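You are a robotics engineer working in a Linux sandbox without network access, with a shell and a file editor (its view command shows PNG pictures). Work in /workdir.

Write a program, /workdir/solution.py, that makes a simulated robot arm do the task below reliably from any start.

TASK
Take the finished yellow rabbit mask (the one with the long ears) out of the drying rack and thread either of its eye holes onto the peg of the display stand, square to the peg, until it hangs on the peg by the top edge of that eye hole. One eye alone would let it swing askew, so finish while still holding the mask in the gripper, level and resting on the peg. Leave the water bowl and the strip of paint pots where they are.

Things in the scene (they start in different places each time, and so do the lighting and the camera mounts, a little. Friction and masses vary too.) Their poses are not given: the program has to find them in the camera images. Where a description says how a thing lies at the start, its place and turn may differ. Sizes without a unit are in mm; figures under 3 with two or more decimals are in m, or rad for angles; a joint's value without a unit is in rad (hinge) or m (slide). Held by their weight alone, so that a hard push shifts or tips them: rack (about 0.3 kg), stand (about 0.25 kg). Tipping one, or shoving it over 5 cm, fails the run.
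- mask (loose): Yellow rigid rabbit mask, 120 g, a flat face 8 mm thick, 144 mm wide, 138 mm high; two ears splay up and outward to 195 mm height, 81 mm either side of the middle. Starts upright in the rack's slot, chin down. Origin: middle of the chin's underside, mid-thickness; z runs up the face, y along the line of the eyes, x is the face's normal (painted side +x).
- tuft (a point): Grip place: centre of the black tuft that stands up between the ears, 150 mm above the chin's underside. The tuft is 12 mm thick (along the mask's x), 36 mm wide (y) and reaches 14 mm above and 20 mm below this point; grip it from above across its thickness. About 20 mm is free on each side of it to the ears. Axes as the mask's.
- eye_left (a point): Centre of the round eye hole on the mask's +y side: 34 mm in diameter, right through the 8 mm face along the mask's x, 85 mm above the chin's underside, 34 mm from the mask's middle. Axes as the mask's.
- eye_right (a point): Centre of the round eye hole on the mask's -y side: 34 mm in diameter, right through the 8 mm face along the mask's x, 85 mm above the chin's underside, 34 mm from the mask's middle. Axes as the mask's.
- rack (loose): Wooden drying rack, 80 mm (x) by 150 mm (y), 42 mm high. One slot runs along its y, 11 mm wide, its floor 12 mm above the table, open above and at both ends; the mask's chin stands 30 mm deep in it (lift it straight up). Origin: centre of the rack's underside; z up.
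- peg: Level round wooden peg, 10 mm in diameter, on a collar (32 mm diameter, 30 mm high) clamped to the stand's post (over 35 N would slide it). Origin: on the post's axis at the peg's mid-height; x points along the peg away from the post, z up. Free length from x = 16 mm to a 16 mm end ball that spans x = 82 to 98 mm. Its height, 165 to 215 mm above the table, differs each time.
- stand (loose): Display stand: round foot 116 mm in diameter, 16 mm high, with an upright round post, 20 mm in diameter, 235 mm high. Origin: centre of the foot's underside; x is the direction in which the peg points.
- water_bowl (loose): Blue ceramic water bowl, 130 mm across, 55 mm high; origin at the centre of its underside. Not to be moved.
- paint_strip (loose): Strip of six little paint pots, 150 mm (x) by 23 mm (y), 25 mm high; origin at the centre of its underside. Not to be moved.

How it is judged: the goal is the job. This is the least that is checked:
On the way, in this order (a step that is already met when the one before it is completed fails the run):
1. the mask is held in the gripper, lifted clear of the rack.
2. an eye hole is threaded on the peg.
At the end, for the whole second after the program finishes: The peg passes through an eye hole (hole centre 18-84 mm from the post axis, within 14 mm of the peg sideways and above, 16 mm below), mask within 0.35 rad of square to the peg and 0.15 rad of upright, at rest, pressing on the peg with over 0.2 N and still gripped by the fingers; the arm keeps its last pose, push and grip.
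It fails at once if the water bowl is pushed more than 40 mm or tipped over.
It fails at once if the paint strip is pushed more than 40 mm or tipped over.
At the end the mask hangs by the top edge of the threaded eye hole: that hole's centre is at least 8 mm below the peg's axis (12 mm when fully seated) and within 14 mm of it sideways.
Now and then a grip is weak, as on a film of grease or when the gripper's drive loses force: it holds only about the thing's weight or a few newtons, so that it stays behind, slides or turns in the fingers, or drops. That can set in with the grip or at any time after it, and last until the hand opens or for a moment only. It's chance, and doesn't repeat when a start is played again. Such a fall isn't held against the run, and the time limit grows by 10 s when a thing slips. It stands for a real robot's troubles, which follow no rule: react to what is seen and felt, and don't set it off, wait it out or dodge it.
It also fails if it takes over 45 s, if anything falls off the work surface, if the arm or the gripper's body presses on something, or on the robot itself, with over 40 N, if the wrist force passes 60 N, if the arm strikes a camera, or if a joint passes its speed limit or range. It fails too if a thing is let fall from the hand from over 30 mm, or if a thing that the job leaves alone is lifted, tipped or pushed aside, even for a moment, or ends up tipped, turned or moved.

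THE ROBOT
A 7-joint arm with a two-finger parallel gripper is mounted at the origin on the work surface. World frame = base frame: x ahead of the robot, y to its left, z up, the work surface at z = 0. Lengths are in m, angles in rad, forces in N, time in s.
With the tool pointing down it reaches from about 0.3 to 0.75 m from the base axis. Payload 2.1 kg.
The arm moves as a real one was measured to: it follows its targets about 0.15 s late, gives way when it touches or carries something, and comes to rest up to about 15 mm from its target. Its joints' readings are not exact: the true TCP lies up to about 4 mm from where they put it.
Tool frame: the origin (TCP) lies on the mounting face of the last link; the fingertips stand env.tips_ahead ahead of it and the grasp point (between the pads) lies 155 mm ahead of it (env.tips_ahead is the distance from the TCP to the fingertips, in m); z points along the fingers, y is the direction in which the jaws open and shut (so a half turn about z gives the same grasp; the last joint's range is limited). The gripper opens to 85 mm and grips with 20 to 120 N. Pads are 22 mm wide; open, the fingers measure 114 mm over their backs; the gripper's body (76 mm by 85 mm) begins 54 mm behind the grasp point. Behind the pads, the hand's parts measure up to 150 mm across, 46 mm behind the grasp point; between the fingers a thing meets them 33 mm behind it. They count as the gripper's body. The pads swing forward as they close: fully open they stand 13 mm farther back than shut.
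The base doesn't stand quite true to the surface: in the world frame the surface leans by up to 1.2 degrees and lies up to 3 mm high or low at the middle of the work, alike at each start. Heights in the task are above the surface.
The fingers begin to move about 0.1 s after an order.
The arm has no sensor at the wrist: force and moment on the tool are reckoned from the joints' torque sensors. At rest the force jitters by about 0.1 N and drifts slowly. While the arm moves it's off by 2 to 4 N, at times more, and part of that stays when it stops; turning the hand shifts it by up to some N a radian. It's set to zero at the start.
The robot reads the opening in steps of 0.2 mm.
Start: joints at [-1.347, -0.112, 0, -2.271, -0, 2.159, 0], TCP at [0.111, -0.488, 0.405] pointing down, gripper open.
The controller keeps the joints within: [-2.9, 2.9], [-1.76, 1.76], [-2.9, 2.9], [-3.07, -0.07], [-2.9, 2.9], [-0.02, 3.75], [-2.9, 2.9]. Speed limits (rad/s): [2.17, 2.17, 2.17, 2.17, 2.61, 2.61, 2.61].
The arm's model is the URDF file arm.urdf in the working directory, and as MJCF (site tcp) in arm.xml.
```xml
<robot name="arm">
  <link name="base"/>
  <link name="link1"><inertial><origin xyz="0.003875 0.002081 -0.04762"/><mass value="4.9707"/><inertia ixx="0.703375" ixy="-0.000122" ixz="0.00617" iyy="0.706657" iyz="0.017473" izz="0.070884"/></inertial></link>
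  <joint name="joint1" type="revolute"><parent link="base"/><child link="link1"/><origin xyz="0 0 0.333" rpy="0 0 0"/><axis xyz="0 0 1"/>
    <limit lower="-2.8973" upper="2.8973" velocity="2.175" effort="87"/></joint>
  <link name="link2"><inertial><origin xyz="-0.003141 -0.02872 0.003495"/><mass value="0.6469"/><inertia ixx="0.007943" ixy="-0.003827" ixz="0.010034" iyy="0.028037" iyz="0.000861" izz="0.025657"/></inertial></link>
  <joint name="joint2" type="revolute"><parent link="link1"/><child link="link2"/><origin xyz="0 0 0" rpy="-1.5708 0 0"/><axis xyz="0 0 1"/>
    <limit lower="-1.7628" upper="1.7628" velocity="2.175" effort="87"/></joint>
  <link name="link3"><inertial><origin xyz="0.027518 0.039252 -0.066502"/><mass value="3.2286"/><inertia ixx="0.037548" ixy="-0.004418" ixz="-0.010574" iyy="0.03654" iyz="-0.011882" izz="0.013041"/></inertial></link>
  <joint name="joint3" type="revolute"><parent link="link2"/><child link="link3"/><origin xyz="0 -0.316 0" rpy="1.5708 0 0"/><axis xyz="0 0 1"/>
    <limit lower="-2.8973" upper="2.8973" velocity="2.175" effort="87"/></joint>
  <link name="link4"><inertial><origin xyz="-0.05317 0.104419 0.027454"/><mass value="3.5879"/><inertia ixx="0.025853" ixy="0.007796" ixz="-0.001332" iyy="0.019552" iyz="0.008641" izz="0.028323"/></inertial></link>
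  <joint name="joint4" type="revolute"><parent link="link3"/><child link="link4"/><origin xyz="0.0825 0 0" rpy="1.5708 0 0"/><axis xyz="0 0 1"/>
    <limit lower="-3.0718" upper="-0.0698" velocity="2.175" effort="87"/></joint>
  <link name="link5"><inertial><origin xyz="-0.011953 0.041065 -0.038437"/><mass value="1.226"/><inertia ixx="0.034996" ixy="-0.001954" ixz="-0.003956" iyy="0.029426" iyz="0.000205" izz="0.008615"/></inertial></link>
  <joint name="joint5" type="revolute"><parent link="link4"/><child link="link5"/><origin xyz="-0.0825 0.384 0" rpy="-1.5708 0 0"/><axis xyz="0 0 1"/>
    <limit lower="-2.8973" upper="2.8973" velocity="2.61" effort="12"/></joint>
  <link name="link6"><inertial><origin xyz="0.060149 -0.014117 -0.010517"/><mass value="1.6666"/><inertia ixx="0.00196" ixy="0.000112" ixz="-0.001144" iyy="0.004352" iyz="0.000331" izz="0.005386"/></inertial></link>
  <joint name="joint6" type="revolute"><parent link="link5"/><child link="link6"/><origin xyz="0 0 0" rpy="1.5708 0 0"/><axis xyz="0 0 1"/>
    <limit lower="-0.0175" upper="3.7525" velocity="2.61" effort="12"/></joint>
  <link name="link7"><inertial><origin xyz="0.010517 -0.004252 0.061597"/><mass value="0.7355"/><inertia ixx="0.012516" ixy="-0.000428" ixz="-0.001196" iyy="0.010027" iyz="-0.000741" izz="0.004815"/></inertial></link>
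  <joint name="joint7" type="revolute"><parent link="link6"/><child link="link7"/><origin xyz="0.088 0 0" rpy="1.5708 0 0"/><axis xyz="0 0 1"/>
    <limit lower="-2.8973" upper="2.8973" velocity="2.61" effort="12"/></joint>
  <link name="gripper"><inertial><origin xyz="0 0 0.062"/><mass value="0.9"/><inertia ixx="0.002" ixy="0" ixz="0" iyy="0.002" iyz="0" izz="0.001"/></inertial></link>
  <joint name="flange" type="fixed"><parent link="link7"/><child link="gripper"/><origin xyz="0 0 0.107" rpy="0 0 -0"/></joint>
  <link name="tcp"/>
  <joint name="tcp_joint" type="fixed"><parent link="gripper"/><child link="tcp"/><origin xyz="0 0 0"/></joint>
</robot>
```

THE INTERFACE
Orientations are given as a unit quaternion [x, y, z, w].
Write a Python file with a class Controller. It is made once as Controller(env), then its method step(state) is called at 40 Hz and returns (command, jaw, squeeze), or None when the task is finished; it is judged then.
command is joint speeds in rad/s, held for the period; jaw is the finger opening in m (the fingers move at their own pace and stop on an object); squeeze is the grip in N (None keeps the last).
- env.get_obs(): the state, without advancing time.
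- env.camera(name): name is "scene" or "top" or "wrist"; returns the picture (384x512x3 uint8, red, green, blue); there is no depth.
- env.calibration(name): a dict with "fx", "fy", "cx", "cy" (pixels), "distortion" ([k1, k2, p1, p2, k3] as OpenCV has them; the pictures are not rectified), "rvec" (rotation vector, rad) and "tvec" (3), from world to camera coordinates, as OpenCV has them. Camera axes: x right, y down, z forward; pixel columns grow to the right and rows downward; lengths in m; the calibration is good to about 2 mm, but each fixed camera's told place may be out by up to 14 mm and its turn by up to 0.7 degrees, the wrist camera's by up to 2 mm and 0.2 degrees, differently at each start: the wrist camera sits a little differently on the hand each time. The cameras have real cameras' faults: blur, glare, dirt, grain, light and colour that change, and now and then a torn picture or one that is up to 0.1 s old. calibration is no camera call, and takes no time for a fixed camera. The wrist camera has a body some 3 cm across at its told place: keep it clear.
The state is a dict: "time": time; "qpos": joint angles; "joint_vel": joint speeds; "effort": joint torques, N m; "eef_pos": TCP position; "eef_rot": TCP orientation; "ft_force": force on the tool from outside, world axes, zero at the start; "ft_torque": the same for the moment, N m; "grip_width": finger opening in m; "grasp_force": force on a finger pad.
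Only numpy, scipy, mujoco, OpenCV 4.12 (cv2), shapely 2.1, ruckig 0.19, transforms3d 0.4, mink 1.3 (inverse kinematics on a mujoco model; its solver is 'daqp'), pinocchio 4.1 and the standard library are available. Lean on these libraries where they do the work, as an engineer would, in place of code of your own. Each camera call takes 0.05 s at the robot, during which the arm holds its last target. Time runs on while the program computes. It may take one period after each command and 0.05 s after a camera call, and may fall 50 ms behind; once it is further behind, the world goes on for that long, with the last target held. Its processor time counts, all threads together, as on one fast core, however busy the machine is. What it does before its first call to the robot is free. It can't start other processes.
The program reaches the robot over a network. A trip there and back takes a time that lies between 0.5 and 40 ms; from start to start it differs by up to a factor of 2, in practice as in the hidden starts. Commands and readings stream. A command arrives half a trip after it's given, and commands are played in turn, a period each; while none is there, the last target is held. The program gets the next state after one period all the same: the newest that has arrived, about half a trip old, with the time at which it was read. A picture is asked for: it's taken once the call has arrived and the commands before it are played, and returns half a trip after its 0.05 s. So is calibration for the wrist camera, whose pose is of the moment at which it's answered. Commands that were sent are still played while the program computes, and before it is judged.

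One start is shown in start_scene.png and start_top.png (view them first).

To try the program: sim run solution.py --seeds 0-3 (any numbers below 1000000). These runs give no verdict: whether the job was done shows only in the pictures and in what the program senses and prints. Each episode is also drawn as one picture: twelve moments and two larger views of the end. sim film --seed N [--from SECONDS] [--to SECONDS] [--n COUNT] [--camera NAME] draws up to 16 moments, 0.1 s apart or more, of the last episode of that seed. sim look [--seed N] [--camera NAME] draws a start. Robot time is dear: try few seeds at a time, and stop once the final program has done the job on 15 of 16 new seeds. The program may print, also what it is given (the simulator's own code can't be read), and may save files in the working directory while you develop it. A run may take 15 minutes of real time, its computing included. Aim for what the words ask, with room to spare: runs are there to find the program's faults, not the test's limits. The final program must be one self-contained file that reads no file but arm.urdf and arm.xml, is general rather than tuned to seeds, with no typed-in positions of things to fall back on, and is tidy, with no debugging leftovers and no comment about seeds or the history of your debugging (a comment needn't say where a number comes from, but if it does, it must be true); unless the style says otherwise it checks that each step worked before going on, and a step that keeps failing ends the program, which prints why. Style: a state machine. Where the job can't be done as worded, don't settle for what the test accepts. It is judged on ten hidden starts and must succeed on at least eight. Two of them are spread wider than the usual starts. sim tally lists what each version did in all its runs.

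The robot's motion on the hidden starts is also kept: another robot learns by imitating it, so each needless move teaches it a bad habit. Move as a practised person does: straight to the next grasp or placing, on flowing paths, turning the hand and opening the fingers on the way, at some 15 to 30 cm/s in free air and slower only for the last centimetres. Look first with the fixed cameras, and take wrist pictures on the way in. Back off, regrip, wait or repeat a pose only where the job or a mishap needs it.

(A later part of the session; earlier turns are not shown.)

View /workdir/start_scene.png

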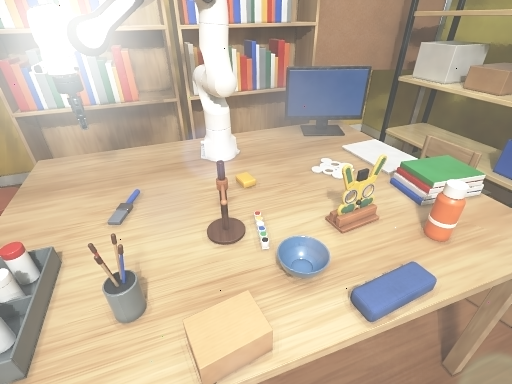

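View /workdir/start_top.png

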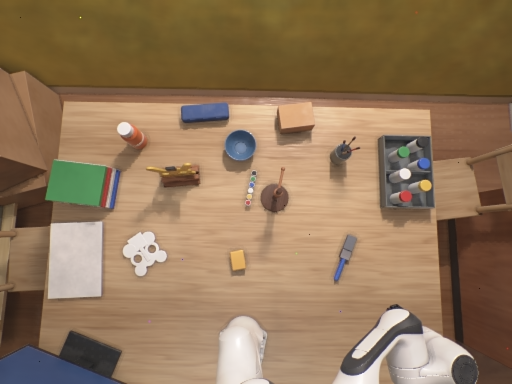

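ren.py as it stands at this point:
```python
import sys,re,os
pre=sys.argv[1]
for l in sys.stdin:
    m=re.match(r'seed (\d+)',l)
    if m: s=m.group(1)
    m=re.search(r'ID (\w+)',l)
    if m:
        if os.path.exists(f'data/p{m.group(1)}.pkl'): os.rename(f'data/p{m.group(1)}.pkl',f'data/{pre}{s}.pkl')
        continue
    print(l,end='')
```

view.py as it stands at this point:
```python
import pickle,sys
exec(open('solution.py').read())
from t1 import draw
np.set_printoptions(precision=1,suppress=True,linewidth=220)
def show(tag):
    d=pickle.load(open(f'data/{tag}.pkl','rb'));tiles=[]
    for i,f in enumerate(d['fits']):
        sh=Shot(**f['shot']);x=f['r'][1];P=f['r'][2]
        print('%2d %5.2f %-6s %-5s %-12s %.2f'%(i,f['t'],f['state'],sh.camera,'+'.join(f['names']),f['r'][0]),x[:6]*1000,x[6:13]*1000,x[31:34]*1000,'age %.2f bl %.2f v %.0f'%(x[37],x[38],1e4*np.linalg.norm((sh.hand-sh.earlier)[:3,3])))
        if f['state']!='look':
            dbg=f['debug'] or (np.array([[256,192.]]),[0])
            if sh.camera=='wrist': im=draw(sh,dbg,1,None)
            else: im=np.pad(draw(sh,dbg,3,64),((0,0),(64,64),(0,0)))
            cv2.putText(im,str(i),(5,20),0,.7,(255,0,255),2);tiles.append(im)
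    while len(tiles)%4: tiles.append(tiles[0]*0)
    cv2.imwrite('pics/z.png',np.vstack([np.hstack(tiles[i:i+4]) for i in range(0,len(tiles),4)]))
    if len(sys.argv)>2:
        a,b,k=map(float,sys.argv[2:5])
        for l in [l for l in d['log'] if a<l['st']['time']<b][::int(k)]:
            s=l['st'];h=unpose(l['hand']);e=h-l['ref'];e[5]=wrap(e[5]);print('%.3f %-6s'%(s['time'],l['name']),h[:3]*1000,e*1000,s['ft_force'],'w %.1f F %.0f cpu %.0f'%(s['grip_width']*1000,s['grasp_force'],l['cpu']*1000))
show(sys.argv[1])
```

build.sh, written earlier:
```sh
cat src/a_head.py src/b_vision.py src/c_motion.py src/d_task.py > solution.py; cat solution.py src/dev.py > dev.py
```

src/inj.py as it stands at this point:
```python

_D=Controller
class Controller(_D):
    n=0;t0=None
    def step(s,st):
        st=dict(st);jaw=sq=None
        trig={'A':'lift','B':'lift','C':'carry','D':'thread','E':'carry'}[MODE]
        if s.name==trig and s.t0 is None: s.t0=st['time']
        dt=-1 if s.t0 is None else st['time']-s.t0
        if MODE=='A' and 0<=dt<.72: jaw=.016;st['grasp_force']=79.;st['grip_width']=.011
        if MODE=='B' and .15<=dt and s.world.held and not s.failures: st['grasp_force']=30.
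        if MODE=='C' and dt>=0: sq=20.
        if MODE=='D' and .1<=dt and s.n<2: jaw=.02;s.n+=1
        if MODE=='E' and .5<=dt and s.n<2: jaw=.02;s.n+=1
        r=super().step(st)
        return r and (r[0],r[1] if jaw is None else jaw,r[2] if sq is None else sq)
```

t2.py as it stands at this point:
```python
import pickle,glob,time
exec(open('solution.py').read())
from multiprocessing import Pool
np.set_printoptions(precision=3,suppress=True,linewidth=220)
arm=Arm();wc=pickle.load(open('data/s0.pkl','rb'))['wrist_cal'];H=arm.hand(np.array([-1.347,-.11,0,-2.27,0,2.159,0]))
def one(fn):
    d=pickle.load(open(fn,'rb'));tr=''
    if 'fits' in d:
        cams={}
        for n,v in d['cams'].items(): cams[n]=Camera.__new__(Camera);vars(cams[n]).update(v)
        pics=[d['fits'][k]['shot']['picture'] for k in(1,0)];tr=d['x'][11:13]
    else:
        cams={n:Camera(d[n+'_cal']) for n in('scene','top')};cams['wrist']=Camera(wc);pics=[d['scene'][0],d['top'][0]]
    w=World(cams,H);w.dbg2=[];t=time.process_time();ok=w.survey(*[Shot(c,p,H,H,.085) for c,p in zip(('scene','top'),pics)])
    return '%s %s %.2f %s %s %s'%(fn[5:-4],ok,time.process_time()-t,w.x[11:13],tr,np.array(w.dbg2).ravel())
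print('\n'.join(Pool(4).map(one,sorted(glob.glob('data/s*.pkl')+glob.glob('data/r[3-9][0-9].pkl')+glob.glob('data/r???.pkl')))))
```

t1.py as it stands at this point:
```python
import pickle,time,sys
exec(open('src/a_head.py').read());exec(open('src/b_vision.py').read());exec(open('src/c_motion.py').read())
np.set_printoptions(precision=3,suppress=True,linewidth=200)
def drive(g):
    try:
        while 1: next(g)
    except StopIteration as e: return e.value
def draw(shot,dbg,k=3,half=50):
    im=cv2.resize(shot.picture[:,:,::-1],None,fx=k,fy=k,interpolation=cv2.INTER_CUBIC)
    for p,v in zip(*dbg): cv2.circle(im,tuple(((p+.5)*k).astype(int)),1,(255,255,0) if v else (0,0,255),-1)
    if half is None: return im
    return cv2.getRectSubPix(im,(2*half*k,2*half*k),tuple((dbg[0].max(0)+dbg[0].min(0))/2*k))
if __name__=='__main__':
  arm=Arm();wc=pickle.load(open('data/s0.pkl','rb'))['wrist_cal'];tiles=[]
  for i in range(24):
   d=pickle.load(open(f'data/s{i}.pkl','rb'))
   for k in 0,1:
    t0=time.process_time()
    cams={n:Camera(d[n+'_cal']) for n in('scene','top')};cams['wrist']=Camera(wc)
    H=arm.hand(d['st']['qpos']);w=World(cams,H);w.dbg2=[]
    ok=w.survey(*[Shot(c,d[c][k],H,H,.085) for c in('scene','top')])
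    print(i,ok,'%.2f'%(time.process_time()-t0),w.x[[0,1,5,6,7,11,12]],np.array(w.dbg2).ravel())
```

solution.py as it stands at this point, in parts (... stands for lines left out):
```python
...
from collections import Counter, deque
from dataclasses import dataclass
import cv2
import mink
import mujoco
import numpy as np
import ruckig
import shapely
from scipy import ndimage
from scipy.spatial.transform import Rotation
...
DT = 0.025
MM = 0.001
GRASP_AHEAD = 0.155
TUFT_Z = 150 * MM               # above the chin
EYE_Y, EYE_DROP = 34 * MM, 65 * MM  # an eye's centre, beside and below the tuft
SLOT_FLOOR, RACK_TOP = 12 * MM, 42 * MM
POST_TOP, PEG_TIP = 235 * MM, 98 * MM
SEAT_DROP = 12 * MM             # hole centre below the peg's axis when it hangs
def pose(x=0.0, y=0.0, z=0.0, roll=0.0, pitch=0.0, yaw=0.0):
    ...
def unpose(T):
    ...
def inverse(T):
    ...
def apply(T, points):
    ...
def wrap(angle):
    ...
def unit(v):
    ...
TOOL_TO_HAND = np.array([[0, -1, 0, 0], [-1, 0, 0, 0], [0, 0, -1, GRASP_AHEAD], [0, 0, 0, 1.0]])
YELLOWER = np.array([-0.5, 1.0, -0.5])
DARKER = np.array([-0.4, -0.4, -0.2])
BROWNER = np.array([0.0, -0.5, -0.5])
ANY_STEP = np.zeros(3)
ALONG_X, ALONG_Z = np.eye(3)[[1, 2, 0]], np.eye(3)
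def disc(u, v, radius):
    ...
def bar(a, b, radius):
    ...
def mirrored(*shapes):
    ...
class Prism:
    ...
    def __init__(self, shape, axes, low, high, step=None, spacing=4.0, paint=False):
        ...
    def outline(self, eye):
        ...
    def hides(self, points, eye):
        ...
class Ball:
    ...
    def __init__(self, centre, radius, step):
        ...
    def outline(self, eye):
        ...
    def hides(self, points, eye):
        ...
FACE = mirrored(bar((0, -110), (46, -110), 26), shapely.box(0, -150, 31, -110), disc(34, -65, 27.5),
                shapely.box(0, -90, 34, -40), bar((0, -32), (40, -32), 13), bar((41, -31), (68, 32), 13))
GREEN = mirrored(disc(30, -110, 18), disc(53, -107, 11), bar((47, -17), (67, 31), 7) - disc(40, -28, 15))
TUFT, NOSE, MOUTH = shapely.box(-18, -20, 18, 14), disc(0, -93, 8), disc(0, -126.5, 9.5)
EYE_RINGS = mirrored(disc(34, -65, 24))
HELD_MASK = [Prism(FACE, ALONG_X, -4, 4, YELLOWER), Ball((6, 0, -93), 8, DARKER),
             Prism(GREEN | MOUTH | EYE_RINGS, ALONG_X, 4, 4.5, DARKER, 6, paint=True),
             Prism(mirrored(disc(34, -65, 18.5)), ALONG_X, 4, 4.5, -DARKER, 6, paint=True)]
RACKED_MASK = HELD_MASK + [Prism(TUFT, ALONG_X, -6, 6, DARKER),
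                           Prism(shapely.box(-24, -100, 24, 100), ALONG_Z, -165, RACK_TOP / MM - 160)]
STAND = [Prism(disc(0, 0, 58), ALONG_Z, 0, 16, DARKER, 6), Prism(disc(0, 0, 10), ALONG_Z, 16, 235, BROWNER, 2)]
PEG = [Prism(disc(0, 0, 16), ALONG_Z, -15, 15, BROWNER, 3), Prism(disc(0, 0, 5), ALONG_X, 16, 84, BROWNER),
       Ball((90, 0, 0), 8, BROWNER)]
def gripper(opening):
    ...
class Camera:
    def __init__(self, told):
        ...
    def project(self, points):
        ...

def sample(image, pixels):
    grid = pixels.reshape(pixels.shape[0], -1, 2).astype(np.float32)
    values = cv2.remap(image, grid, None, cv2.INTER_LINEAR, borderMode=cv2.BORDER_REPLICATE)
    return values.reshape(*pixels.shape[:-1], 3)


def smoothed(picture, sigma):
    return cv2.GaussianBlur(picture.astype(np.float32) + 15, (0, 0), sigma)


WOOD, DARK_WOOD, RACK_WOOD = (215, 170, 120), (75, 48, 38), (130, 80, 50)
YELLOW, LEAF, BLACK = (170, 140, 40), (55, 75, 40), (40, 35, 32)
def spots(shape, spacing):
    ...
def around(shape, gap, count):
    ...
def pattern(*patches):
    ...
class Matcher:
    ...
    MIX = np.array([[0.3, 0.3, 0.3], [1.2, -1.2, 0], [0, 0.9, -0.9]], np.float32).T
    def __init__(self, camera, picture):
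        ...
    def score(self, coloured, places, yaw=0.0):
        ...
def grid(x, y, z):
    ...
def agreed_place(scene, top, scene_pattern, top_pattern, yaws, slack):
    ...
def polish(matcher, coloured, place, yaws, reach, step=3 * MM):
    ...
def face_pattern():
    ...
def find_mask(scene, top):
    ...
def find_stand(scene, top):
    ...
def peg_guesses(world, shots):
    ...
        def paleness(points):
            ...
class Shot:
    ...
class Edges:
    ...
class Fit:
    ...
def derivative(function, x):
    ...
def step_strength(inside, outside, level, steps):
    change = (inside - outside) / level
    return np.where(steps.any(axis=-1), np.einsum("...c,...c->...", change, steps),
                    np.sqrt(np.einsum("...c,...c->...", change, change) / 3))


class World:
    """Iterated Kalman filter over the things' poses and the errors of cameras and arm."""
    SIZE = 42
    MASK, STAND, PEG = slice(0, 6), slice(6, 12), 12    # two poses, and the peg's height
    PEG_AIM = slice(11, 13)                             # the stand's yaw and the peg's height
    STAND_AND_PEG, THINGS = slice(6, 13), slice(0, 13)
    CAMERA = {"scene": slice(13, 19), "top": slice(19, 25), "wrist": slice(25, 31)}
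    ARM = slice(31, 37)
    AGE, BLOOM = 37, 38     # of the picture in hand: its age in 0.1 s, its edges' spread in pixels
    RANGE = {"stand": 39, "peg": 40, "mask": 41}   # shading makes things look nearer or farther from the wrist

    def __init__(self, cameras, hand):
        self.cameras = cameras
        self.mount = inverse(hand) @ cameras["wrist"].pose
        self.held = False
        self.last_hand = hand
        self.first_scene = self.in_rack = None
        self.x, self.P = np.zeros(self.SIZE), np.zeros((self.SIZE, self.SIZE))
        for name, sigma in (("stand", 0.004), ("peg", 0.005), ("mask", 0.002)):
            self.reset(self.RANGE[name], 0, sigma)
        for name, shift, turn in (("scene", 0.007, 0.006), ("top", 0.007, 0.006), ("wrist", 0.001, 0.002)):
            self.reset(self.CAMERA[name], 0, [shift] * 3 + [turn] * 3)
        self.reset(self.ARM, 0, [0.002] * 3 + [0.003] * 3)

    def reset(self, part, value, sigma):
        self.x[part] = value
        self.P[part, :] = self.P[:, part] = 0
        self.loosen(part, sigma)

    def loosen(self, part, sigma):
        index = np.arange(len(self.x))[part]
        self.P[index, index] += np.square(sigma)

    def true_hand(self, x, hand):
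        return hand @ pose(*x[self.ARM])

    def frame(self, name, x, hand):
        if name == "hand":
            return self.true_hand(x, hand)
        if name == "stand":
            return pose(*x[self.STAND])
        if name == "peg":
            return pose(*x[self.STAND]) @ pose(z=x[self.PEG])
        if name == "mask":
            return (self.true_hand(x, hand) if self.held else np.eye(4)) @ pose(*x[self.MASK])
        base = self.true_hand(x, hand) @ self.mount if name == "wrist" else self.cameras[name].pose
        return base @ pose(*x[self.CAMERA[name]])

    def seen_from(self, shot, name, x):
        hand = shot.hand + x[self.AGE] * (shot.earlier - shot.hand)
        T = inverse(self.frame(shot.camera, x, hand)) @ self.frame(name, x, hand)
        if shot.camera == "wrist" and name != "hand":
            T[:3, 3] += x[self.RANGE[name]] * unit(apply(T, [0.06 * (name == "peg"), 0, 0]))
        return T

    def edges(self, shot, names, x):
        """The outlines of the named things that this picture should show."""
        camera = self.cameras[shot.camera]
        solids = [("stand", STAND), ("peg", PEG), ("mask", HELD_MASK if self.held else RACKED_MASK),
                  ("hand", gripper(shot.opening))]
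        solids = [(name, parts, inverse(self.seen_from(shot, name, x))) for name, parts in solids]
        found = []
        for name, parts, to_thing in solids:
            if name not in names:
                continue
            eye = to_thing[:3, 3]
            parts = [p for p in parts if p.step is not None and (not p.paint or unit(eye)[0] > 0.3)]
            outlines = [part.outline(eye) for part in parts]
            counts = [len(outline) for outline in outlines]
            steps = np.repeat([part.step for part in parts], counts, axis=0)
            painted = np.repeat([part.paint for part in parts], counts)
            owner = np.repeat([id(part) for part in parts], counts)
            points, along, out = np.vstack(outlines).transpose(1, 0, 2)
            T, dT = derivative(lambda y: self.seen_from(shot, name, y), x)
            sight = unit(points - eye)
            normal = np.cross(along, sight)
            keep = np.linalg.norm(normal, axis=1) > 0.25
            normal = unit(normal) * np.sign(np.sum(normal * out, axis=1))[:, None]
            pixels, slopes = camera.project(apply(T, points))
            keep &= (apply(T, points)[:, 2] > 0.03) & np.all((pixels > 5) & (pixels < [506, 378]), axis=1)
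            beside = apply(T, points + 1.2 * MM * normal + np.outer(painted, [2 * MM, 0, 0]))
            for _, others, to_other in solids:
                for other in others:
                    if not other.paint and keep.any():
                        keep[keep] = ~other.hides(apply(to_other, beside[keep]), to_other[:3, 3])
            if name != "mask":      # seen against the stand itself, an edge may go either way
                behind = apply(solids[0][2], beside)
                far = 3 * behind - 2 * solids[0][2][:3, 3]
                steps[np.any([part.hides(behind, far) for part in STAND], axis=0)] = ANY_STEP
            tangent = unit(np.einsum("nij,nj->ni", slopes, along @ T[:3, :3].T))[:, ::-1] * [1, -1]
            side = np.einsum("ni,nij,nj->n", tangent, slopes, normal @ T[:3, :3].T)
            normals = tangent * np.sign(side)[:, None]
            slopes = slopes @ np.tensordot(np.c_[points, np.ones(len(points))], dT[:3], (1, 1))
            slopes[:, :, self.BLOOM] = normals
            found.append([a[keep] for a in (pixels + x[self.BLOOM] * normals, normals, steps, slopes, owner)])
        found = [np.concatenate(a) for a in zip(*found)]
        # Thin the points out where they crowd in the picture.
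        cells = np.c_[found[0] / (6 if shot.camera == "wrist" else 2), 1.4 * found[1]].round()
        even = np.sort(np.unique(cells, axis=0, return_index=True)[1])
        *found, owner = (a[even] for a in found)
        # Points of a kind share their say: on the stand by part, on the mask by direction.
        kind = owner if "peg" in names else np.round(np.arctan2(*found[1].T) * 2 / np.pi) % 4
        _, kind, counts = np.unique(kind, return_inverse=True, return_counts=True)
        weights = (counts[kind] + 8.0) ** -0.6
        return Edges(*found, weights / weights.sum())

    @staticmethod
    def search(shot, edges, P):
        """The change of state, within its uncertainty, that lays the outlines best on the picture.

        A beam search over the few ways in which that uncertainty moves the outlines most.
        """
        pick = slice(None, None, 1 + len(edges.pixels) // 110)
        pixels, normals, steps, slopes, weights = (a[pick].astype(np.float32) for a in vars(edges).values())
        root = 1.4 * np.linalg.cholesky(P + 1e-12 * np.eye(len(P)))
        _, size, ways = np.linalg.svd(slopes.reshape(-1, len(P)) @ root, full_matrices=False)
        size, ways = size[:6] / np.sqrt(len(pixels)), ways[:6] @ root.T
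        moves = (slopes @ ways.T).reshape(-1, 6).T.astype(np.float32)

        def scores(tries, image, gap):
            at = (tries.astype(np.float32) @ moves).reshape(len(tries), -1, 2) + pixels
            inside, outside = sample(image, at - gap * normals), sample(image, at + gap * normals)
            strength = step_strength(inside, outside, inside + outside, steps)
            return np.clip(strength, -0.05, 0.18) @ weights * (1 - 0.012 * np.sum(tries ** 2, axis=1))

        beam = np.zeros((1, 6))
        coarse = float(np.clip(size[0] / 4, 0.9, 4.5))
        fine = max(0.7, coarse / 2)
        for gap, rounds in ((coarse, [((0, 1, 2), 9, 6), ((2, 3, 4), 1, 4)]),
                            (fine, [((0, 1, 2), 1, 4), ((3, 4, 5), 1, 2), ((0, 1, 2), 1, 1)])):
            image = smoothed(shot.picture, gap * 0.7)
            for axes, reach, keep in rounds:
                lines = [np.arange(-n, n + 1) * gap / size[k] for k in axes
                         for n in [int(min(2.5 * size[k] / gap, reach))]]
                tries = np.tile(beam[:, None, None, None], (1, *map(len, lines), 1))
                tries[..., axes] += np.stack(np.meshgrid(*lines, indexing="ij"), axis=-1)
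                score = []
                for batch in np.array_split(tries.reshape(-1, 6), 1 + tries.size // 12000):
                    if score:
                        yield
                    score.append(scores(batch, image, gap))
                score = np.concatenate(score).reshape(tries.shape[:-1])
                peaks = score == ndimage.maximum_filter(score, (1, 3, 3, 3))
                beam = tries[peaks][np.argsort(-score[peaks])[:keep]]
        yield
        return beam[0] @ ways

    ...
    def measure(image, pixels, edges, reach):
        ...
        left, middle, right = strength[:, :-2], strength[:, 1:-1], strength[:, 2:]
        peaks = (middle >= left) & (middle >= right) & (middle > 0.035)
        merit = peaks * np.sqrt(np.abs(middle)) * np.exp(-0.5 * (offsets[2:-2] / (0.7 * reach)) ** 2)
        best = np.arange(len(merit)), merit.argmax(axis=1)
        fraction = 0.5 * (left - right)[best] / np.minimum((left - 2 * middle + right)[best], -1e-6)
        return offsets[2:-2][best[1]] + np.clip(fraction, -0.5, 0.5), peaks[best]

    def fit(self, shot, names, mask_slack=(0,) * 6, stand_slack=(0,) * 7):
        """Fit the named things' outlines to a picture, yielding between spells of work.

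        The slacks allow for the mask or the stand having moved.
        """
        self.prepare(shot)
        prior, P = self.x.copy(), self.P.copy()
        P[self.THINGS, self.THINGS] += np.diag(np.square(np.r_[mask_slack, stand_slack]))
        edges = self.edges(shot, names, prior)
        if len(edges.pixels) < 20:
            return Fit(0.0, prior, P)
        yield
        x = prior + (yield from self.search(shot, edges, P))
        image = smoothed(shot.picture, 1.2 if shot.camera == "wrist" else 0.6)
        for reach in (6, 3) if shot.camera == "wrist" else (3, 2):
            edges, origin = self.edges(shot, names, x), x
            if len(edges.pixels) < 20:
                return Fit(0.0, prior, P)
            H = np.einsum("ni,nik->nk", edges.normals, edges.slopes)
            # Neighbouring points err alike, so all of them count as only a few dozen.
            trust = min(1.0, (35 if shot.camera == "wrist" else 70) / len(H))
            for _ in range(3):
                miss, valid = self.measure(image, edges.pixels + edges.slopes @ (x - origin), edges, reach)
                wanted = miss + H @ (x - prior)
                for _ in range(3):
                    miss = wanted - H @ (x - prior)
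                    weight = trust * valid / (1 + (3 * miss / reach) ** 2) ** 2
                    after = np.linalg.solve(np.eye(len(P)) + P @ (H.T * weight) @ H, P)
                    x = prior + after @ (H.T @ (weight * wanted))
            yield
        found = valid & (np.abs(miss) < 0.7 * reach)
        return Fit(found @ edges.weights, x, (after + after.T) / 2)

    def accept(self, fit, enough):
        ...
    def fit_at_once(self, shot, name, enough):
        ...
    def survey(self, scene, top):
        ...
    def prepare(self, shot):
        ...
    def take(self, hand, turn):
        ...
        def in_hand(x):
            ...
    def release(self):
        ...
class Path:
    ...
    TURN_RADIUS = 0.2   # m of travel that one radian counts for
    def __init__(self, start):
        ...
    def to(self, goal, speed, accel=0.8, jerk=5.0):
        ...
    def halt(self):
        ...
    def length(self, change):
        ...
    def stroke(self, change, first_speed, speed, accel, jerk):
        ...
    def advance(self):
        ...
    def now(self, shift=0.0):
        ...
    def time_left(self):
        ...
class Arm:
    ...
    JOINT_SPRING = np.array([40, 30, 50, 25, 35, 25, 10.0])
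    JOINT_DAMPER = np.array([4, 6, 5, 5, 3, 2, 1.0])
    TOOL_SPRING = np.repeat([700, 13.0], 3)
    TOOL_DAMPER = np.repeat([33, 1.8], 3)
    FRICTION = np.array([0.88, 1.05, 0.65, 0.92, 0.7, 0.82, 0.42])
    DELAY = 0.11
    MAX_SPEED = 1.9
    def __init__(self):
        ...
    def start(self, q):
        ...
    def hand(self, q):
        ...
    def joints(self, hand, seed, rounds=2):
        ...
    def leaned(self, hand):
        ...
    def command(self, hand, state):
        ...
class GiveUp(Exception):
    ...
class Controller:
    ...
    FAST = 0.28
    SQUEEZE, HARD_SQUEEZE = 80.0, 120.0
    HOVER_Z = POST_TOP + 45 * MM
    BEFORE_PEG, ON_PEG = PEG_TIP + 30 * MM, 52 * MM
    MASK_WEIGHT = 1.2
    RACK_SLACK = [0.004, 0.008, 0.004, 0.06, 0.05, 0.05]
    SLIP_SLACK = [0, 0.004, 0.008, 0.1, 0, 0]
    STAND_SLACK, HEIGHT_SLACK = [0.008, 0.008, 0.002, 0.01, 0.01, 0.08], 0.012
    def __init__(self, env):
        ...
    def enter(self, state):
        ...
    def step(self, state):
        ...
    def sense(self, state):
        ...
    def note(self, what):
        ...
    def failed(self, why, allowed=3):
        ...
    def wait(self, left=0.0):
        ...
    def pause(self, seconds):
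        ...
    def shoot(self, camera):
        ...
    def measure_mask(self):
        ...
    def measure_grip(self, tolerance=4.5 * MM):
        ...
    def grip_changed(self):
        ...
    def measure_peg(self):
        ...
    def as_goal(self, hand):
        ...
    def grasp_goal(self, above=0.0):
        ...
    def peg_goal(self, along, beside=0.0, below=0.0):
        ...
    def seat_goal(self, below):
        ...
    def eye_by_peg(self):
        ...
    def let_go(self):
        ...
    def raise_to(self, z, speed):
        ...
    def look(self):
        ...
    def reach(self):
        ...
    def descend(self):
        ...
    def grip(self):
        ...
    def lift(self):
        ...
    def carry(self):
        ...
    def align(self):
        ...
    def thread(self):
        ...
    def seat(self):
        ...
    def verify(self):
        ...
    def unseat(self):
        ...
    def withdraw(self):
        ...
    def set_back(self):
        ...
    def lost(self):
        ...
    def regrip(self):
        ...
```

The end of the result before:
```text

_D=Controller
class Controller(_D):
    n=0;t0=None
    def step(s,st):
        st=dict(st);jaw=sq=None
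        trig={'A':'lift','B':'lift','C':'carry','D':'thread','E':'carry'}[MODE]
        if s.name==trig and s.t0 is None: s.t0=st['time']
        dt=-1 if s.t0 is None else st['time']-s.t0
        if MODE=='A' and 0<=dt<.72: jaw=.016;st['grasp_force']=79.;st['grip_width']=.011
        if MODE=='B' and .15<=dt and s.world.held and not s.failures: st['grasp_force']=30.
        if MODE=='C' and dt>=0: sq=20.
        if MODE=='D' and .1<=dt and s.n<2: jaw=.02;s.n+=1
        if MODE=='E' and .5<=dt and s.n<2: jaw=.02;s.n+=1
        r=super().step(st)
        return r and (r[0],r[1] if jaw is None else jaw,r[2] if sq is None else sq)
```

```bash
cd /workdir; export OMP_NUM_THREADS=1; sed -i "s/'E':'carry'}/'E':'carry','F':'lift'}/; s/^        r=super().step(st)/        if MODE=='F' and .15<=dt<.45: jaw=.014;st['grip_width']=.0119;st['grasp_force']=79. if dt<.24 else 12.\n        r=super().step(st)/" src/inj.py; (cat dev.py; echo "MODE='F'"; cat src/inj.py) > inj_F.py; sim run inj_F.py --seeds 56 | python ren.py r | grep -v printed;  python - <<'E'
import pickle,numpy as np
np.set_printoptions(precision=1,suppress=True,linewidth=220)
d=pickle.load(open(f'data/r56.pkl','rb'));t0=[l['st']['time'] for l in d['log'] if l['name']=='lift'][0]
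for l in d['log'][::3]:
    s=l['st']
    if t0<s['time']<t0+2.6: print('%.2f'%s['time'],l['name'],l['ref'][2:3]*1e3,(l['hand'][:3,3]-l['ref'][:3])*1e3,s['ft_force'],'%.0f %.1f'%(s['grasp_force'],s['grip_width']*1e3),l['x'][:3]*1e3)
E
```

```text
seed 56: ran (11.06 s, 0.4 s of it while the program computed)
  peaks (forces smoothed over 0.04 s; joint_speed as a share of its limit): {'wrist_N': 12.24, 'joint_speed': 0.34}
    5.8 s, lift: the grip has weakened to 12 N.
    5.8 s, set_back: the grip is too weak to carry the mask.
    8.2 s, lift: can't make out the mask in the hand.
    8.5 s, lift: can't make out the mask in the hand.
    8.8 s, lift: can't make out the mask in the hand.
    9.1 s, lift: can't make out the mask in the hand.
    9.4 s, lift: can't make out the mask in the hand.
    Giving up in 'lift': can't make out the mask in the hand.
seed 56 drawn, picture: /workdir/pics/film_62_56.png
1 run
5.55 lift [159.3] [ 0.2  0.3 -2.8] [-4.1  3.4 -2.3] 79 11.2 [0.  0.3 1.9]
5.62 lift [163.] [ 0.2  0.3 -6.5] [-3.8  3.2 -2.4] 79 11.2 [0.  0.3 1.9]
5.70 lift [170.4] [  0.3   0.4 -13.5] [-4.   3.3 -3.1] 79 11.9 [0.  0.3 1.9]
5.78 set_back [179.4] [  1.    0.4 -19.6] [-4.1  3.1 -4. ] 12 11.9 [0.  0.3 1.9]
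5.85 set_back [184.] [  1.8   0.6 -16. ] [-4.3  2.5 -1.7] 12 11.9 [0.  0.3 1.9]
5.92 set_back [184.2] [ 2.5  0.6 -3.5] [-5.2  2.9  0.5] 12 11.9 [0.  0.3 1.9]
6.00 set_back [183.3] [2.2 0.6 6.9] [-4.   3.5  3.6] 0 14.0 [0.  0.3 1.9]
6.08 set_back [180.8] [ 1.7  0.5 10.7] [-3.7  3.4  1. ] 0 14.0 [0.  0.3 1.9]
6.15 set_back [177.9] [ 1.3  0.3 12.8] [-3.5  3.8  9.5] 98 7.1 [598.7  79.3 159.8]
6.22 set_back [177.5] [ 1.7  0.4 13.2] [-4.3  4.3 10.4] 119 5.5 [598.7  79.3 159.8]
6.30 set_back [177.5] [ 2.2  0.4 12.8] [-4.8  3.8 12.5] 19 10.3 [598.7  79.3 159.8]
6.38 set_back [177.2] [0.  0.1 9.5] [-3.9  4.1  0.6] 0 21.2 [598.7  79.3 159.8]
6.45 set_back [174.9] [-2.4 -0.3  5.1] [-5.2  3.9  0.2] 0 31.3 [598.7  79.3 159.8]
6.53 set_back [171.3] [-2.9 -0.3  3. ] [-5.3  3.9  0.8] 0 32.0 [598.7  79.3 159.8]
6.60 set_back [167.5] [-2.2 -0.2  2.1] [-5.   4.8  1. ] 0 32.0 [598.7  79.3 159.8]
6.67 set_back [163.8] [-1.3 -0.1  1.4] [-4.   4.   0.6] 0 32.0 [598.7  79.3 159.8]
6.75 set_back [160.3] [-0.6 -0.1  1.2] [-4.3  3.9  0.7] 0 32.0 [598.7  79.3 159.8]
6.83 set_back [158.7] [-0.2 -0.   0.3] [-3.9  3.7  0.4] 0 32.0 [598.7  79.3 159.8]
6.90 set_back [158.5] [-0.1  0.  -1.7] [-3.7  3.7  0. ] 0 32.0 [598.7  79.3 159.8]
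6.97 set_back [158.5] [-0.1 -0.  -2.6] [-4.   4.1 -0. ] 0 32.0 [598.7  79.3 159.8]
7.05 set_back [158.5] [-0.1 -0.  -2.4] [-3.7  4.1  0.3] 0 32.0 [598.7  79.3 159.8]
7.12 grip [158.5] [-0.   0.  -2.3] [-3.4  4.4  0.5] 0 32.0 [598.7  79.3 159.8]
7.20 grip [158.5] [ 0.   0.  -2.2] [-3.4  4.2  0.6] 0 32.0 [598.7  79.3 159.8]
7.28 grip [158.5] [ 0.   0.  -2.2] [-3.5  4.3  0.2] 0 23.7 [598.7  79.3 159.8]
7.35 grip [158.5] [ 0.   0.  -2.1] [-5.2  4.1  1.7] 2 12.4 [598.7  79.3 159.8]
7.42 lift [158.6] [ 0.3  0.1 -2. ] [-3.6  4.5 -1.7] 78 11.2 [0.  0.  1.9]
7.50 lift [160.1] [ 0.3  0.  -3.5] [-4.5  4.4 -0.8] 78 11.2 [0.  0.  1.9]
7.58 lift [165.1] [ 0.3  0.  -8.5] [-4.1  4.5 -1.3] 78 11.2 [0.  0.  1.9]
7.65 lift [173.4] [  0.6   0.1 -15.9] [-4.   4.2 -2.6] 78 11.2 [0.  0.  1.9]
7.72 lift [183.1] [  1.1   0.2 -21.1] [-5.   4.5 -3.5] 78 11.2 [0.  0.  1.9]
7.80 lift [192.8] [  1.2   0.2 -21.3] [-4.9  4.8 -3. ] 78 11.2 [0.  0.  1.9]
7.88 lift [202.6] [  1.1   0.2 -18.5] [-3.8  5.  -1. ] 78 11.2 [0.  0.  1.9]
8.03 lift [212.3] [ 0.4  0.1 -4.1] [-3.4  3.8  0.4] 78 11.2 [0.  0.  1.9]
```

```bash
cd /workdir; export OMP_NUM_THREADS=1; python view.py r56 | tail -16; python - <<'E'
import pickle,cv2,numpy as np
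d=pickle.load(open('data/r56.pkl','rb'))
F=[d['fits'][1]]+[f for f in d['fits'] if f['state']=='lift'][::4][:2]
cv2.imwrite('pics/z.png',np.hstack([cv2.resize(f['shot']['picture'][60:300,150:390],None,fx=2.7,fy=2.7,interpolation=cv2.INTER_CUBIC) for f in F])[...,::-1])
E
```

View /workdir/pics/z.png

```text
 9  0.18 look   scene peg          0.50 [614.1  90.9 162.    0.    0.  120. ] [  535.2  -232.     -1.      6.6     1.5 -1449.2   170.4] [0. 0. 0.] age 0.05 bl -0.36 v 0
10  0.18 look   scene mask         0.41 [604.1  84.7 162.8   0.5  -2.2 118.1] [ 536.3 -230.8   -2.     6.1    0.1 -115.8  168.9] [0. 0. 0.] age 0.05 bl -0.22 v 0
11  3.92 descend wrist mask         0.73 [598.3  78.9 159.7  -1.2   7.4  81.6] [ 534.4 -236.4   -2.     4.8    0.9 -114.4  168.8] [-0.8 -1.1  1.4] age -0.05 bl -0.24 v 91
12  4.20 descend wrist mask         0.75 [598.7  79.3 159.8  -1.5   8.9  82.2] [ 534.6 -236.    -2.     4.8    0.8 -114.5  168.8] [-0.7 -1.   1.3] age -0.08 bl 0.20 v 70
13  8.08 lift   scene mask         0.34 [  -0.    -0.8    2.1  -14.5    0.5 3141.3] [ 534.4 -236.3   -2.1    4.8    0.9 -114.4  168.8] [-0.7 -0.8  1.3] age 0.04 bl -0.15 v 168
14  8.18 lift   scene mask         0.35 [  -0.    -0.9    2.3  -15.1    0.5 3141.2] [ 534.5 -236.1   -2.1    4.8    0.9 -114.4  168.8] [-0.7 -0.9  1.3] age 0.05 bl -0.16 v 168
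15  8.39 lift   scene mask         0.37 [  -0.    -0.6    1.6  -14.2    0.5 3141.2] [ 534.4 -236.2   -2.     4.8    0.9 -114.3  168.8] [-0.7 -0.9  1.3] age 0.05 bl -0.18 v 50
16  8.49 lift   scene mask         0.38 [   0.     5.4    1.8  -69.1    0.3 3141.2] [ 534.7 -235.5   -2.     4.8    0.8 -114.6  168.8] [-0.6 -1.1  1.3] age 0.05 bl -0.16 v 50
17  8.70 lift   scene mask         0.37 [  -0.    -0.8    1.2  -18.7    0.1 3141.5] [ 534.4 -236.3   -2.     4.8    0.9 -114.4  168.8] [-0.7 -0.9  1.3] age 0.05 bl -0.11 v 1
18  8.80 lift   scene mask         0.39 [   0.     2.2    0.8  -47.    -0.1 3141.1] [ 534.7 -235.9   -2.     4.8    0.8 -114.5  168.8] [-0.6 -1.   1.3] age 0.05 bl -0.10 v 1
19  9.01 lift   scene mask         0.37 [  -0.    -0.6    1.2  -20.6   -0.  3141.5] [ 534.5 -236.2   -2.     4.8    0.8 -114.4  168.8] [-0.7 -0.9  1.3] age 0.05 bl -0.10 v 0
20  9.11 lift   scene mask         0.39 [   0.     3.8    0.9  -62.8   -0.  3140.8] [ 534.7 -235.7   -2.     4.8    0.8 -114.5  168.8] [-0.6 -1.1  1.3] age 0.05 bl -0.06 v 0
21  9.32 lift   scene mask         0.37 [  -0.    -0.8    1.3  -19.1    0.1 3141.5] [ 534.4 -236.3   -2.     4.8    0.9 -114.4  168.8] [-0.7 -0.9  1.3] age 0.05 bl -0.10 v 0
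22  9.42 lift   scene mask         0.39 [   0.     3.5    0.9  -60.5   -0.1 3140.9] [ 534.7 -235.7   -2.     4.8    0.8 -114.5  168.8] [-0.6 -1.1  1.3] age 0.05 bl -0.07 v 0
23  9.62 lift   scene mask         0.36 [  -0.    -0.7    1.1  -19.4   -0.  3141.5] [ 534.5 -236.3   -2.     4.8    0.8 -114.4  168.8] [-0.7 -0.9  1.3] age 0.05 bl -0.10 v 0
24  9.72 lift   scene mask         0.40 [   0.     3.8    1.   -63.9   -0.1 3140.7] [ 534.7 -235.7   -2.     4.8    0.8 -114.5  168.8] [-0.6 -1.1  1.3] age 0.05 bl -0.07 v 0
```

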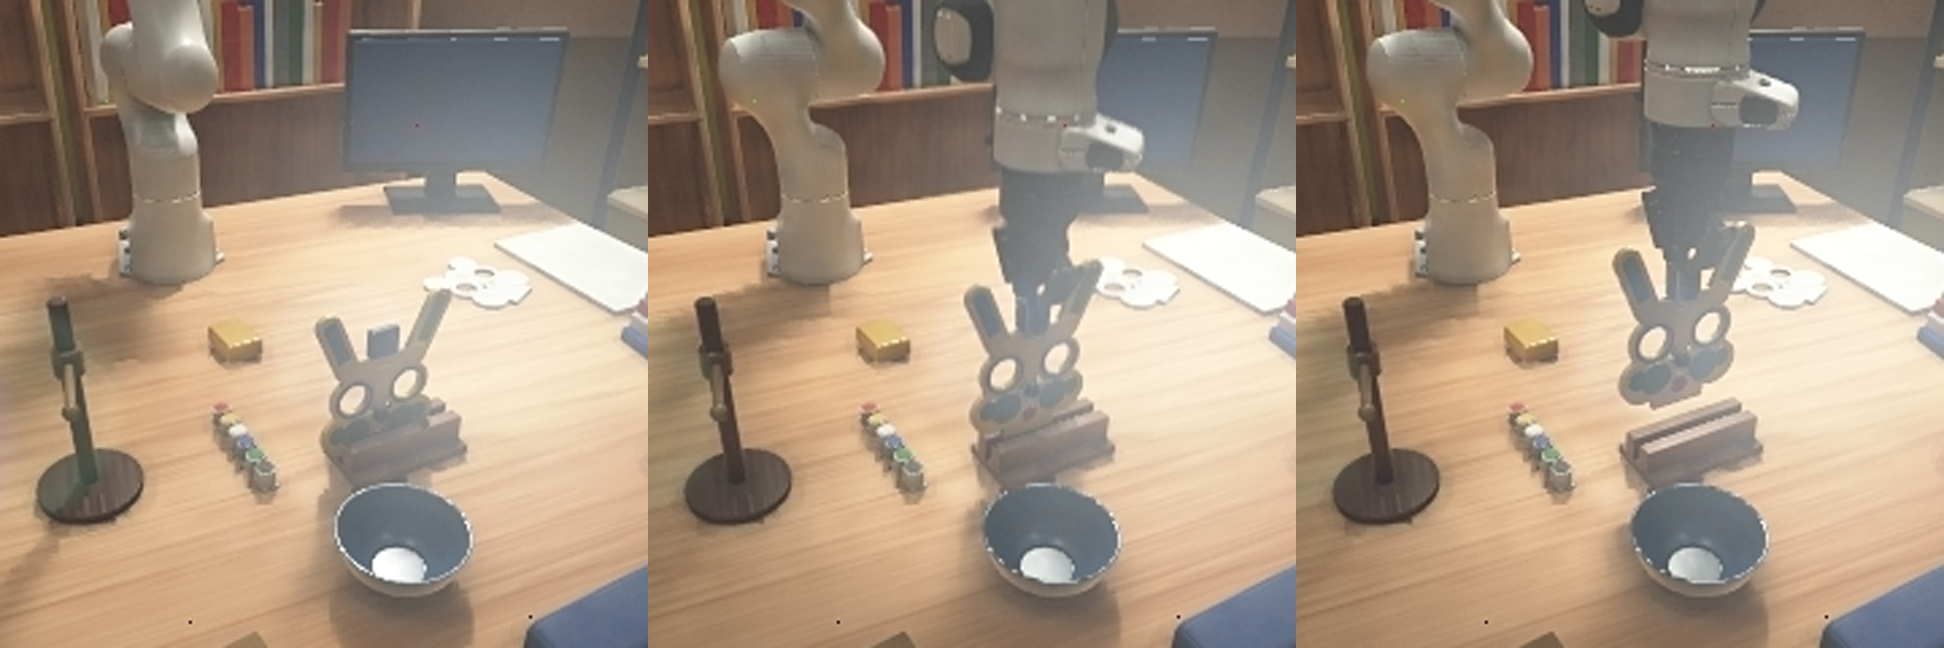

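```bash
cd /workdir; export OMP_NUM_THREADS=1; cat > refit.py <<'E'
import pickle,glob,sys,re
src=open('solution.py').read()
for a in sys.argv[1:]:
    o,n=a.split('=>');assert o in src;src=src.replace(o,n)
exec(src)
from multiprocessing import Pool
np.set_printoptions(precision=2,suppress=True,linewidth=220)
def one(fn):
    d=pickle.load(open(fn,'rb'));cams={}
    for n,v in d['cams'].items(): cams[n]=Camera.__new__(Camera);vars(cams[n]).update(v)
    w=World(cams,np.eye(4));w.mount=d['mount'];out=[]
    for f in d['fits']:
        if len(f['pre'][0])!=42 or (f['state']=='look' and f['names']==['peg']): continue
        w.x,w.P,w.held=f['pre'][0].copy(),f['pre'][1].copy(),f['pre'][2];s=Shot(**f['shot']);w.first_scene=s
        k=dict(f['k'])
        if k.get('stand_slack') is True: k['stand_slack']=[0.008,0.008,0.002,0.01,0.01,0.08,0.012]
        g=w.fit(s,f['names'],*f['a'],**k)
        try:
            while 1: next(g)
        except StopIteration as e: r=e.value
        dx=(r.x-f['r'][1])[[0,1,2,6,7,8,12]]
        out.append((fn[5:-4],s.camera+' '+'+'.join(f['names']),f['r'][0],r.share,np.abs(dx).max()*1e3,f['t']))
    return out
R=sum(Pool(4).map(one,sorted(glob.glob('data/r[3-9][0-9].pkl')+glob.glob('data/r???.pkl'))),[])
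for k in sorted({r[1] for r in R}):
    a=np.array([r[2:5] for r in R if r[1]==k and r[0] not in('r56','r54')]);print(k,len(a),*np.percentile(a,[0,5,50,95,100],axis=0).T)
for r in R:
    if r[4]>2.5 or r[3]<.55 or r[2]<.5: print(r[:2],np.array(r[2:]))
E
python refit.py > /tmp/before; python - <<'E'
def sub(fn,pairs):
    s=open(fn).read()
    for a,b in pairs:
        assert s.count(a)==1,(fn,a,s.count(a))
        s=s.replace(a,b)
    open(fn,'w').write(s)
sub('src/b_vision.py',[
("def smoothed(picture, sigma):",'''def without_glare(picture, pixels):
    """Take off the veil that lifts even the darkest parts round these pixels."""
    (u0, v0), (u1, v1) = pixels.min(axis=0).astype(int), pixels.max(axis=0).astype(int)
    patch = cv2.blur(picture[max(v0 - 8, 0):v1 + 8, max(u0 - 8, 0):u1 + 8], (3, 3))
    veil = max(np.percentile(patch.min(axis=2), 1) - 25, 0)
    return cv2.subtract(picture, (veil, veil, veil, 0))


def smoothed(picture, sigma):'''),
("def search(shot, edges, P):","def search(picture, edges, P):"),
("smoothed(shot.picture, gap * 0.7)","smoothed(picture, gap * 0.7)"),
("""        x = prior + (yield from self.search(shot, edges, P))
        image = smoothed(shot.picture, 1.2""","""        picture = without_glare(shot.picture, edges.pixels)
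        x = prior + (yield from self.search(picture, edges, P))
        image = smoothed(picture, 1.2"""),
])
E
sh build.sh; cat /tmp/before; echo; python refit.py
```

```text
scene mask 169 [0.53 0.68 0.81 0.89 0.92] [0.53 0.68 0.81 0.88 0.92] [0.   0.   0.   0.05 0.17]
scene peg 25 [0.65 0.74 0.91 0.98 0.99] [0.65 0.74 0.91 0.98 0.99] [0. 0. 0. 0. 0.]
scene stand 24 [0.93 0.94 0.97 1.   1.  ] [0.93 0.94 0.97 1.   1.  ] [0. 0. 0. 0. 0.]
top stand 24 [0.9  0.92 0.99 1.   1.  ] [0.9  0.92 0.99 1.   1.  ] [0. 0. 0. 0. 0.]
wrist mask 56 [0.58 0.62 0.79 0.92 0.97] [0.6  0.64 0.8  0.93 0.96] [0.   0.   0.09 1.16 8.67]
wrist stand+peg 86 [0.56 0.61 0.76 0.87 0.92] [0.57 0.61 0.77 0.87 0.92] [0.   0.   0.05 0.43 0.58]
('r30', 'wrist mask') [0.63 0.85 8.67 4.18]
('r34', 'wrist mask') [0.58 0.81 6.37 4.47]
('r51', 'scene mask') [ 0.54  0.53  0.04 15.03]
('r51', 'scene mask') [ 0.53  0.53  0.   15.12]
('r51', 'scene mask') [ 0.53  0.53  0.   15.22]
('r54', 'scene peg') [0.52 0.52 0.   7.39]
('r54', 'scene mask') [ 0.12  0.12  0.   10.12]
('r54', 'scene mask') [ 0.11  0.11  0.   10.5 ]
('r54', 'scene mask') [ 0.13  0.13  0.   10.89]
('r54', 'scene mask') [ 0.12  0.12  0.   11.28]
('r56', 'scene mask') [0.41 0.41 0.   0.18]
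('r56', 'scene mask') [0.34 0.34 0.01 8.08]
('r56', 'scene mask') [0.35 0.35 0.   8.18]
('r56', 'scene mask') [0.37 0.36 0.01 8.39]
('r56', 'scene mask') [0.38 0.38 0.   8.49]
('r56', 'scene mask') [0.37 0.37 0.   8.7 ]
('r56', 'scene mask') [0.39 0.39 0.   8.8 ]
('r56', 'scene mask') [0.37 0.37 0.   9.01]
('r56', 'scene mask') [0.39 0.39 0.   9.11]
('r56', 'scene mask') [0.37 0.37 0.   9.32]
('r56', 'scene mask') [0.39 0.39 0.   9.42]
('r56', 'scene mask') [0.36 0.36 0.   9.62]
('r56', 'scene mask') [0.4  0.4  0.   9.72]

scene mask 169 [0.53 0.68 0.81 0.89 0.92] [0.54 0.72 0.81 0.88 0.91] [0.   0.   0.   0.11 0.99]
scene peg 25 [0.65 0.74 0.91 0.98 0.99] [0.65 0.74 0.91 0.98 0.98] [0.   0.   0.   0.04 0.12]
scene stand 24 [0.93 0.94 0.97 1.   1.  ] [0.93 0.94 0.97 1.   1.  ] [0.   0.   0.   0.03 0.03]
top stand 24 [0.9  0.92 0.99 1.   1.  ] [0.91 0.92 0.99 1.   1.  ] [0.   0.   0.01 0.23 0.4 ]
wrist mask 56 [0.58 0.62 0.79 0.92 0.97] [0.6  0.64 0.8  0.93 0.96] [0.   0.   0.09 1.16 8.67]
wrist stand+peg 86 [0.56 0.61 0.76 0.87 0.92] [0.57 0.61 0.77 0.87 0.92] [0.   0.   0.05 0.43 0.58]
('r30', 'wrist mask') [0.63 0.85 8.67 4.18]
('r34', 'wrist mask') [0.58 0.81 6.37 4.47]
('r51', 'scene mask') [ 0.54  0.54  0.15 15.03]
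('r51', 'scene mask') [ 0.53  0.55  0.04 15.12]
('r51', 'scene mask') [ 0.53  0.54  0.03 15.22]
('r54', 'scene peg') [0.52 0.52 0.   7.39]
('r54', 'scene mask') [ 0.12  0.12  0.   10.12]
('r54', 'scene mask') [ 0.11  0.11  0.   10.5 ]
('r54', 'scene mask') [ 0.13  0.13  0.   10.89]
('r54', 'scene mask') [ 0.12  0.12  0.   11.28]
('r56', 'scene mask') [0.41 0.48 0.35 0.18]
('r56', 'scene mask') [0.34 0.4  0.05 8.08]
('r56', 'scene mask') [0.35 0.4  0.26 8.18]
('r56', 'scene mask') [0.37 0.42 0.21 8.39]
('r56', 'scene mask') [0.38 0.44 6.46 8.49]
('r56', 'scene mask') [0.37 0.44 0.23 8.7 ]
('r56', 'scene mask') [0.39 0.44 3.51 8.8 ]
('r56', 'scene mask') [0.37 0.44 0.17 9.01]
('r56', 'scene mask') [0.39 0.43 4.97 9.11]
('r56', 'scene mask') [0.37 0.43 0.2  9.32]
('r56', 'scene mask') [0.39 0.43 4.73 9.42]
('r56', 'scene mask') [0.36 0.44 0.42 9.62]
('r56', 'scene mask') [0.4  0.44 5.09 9.72]
```

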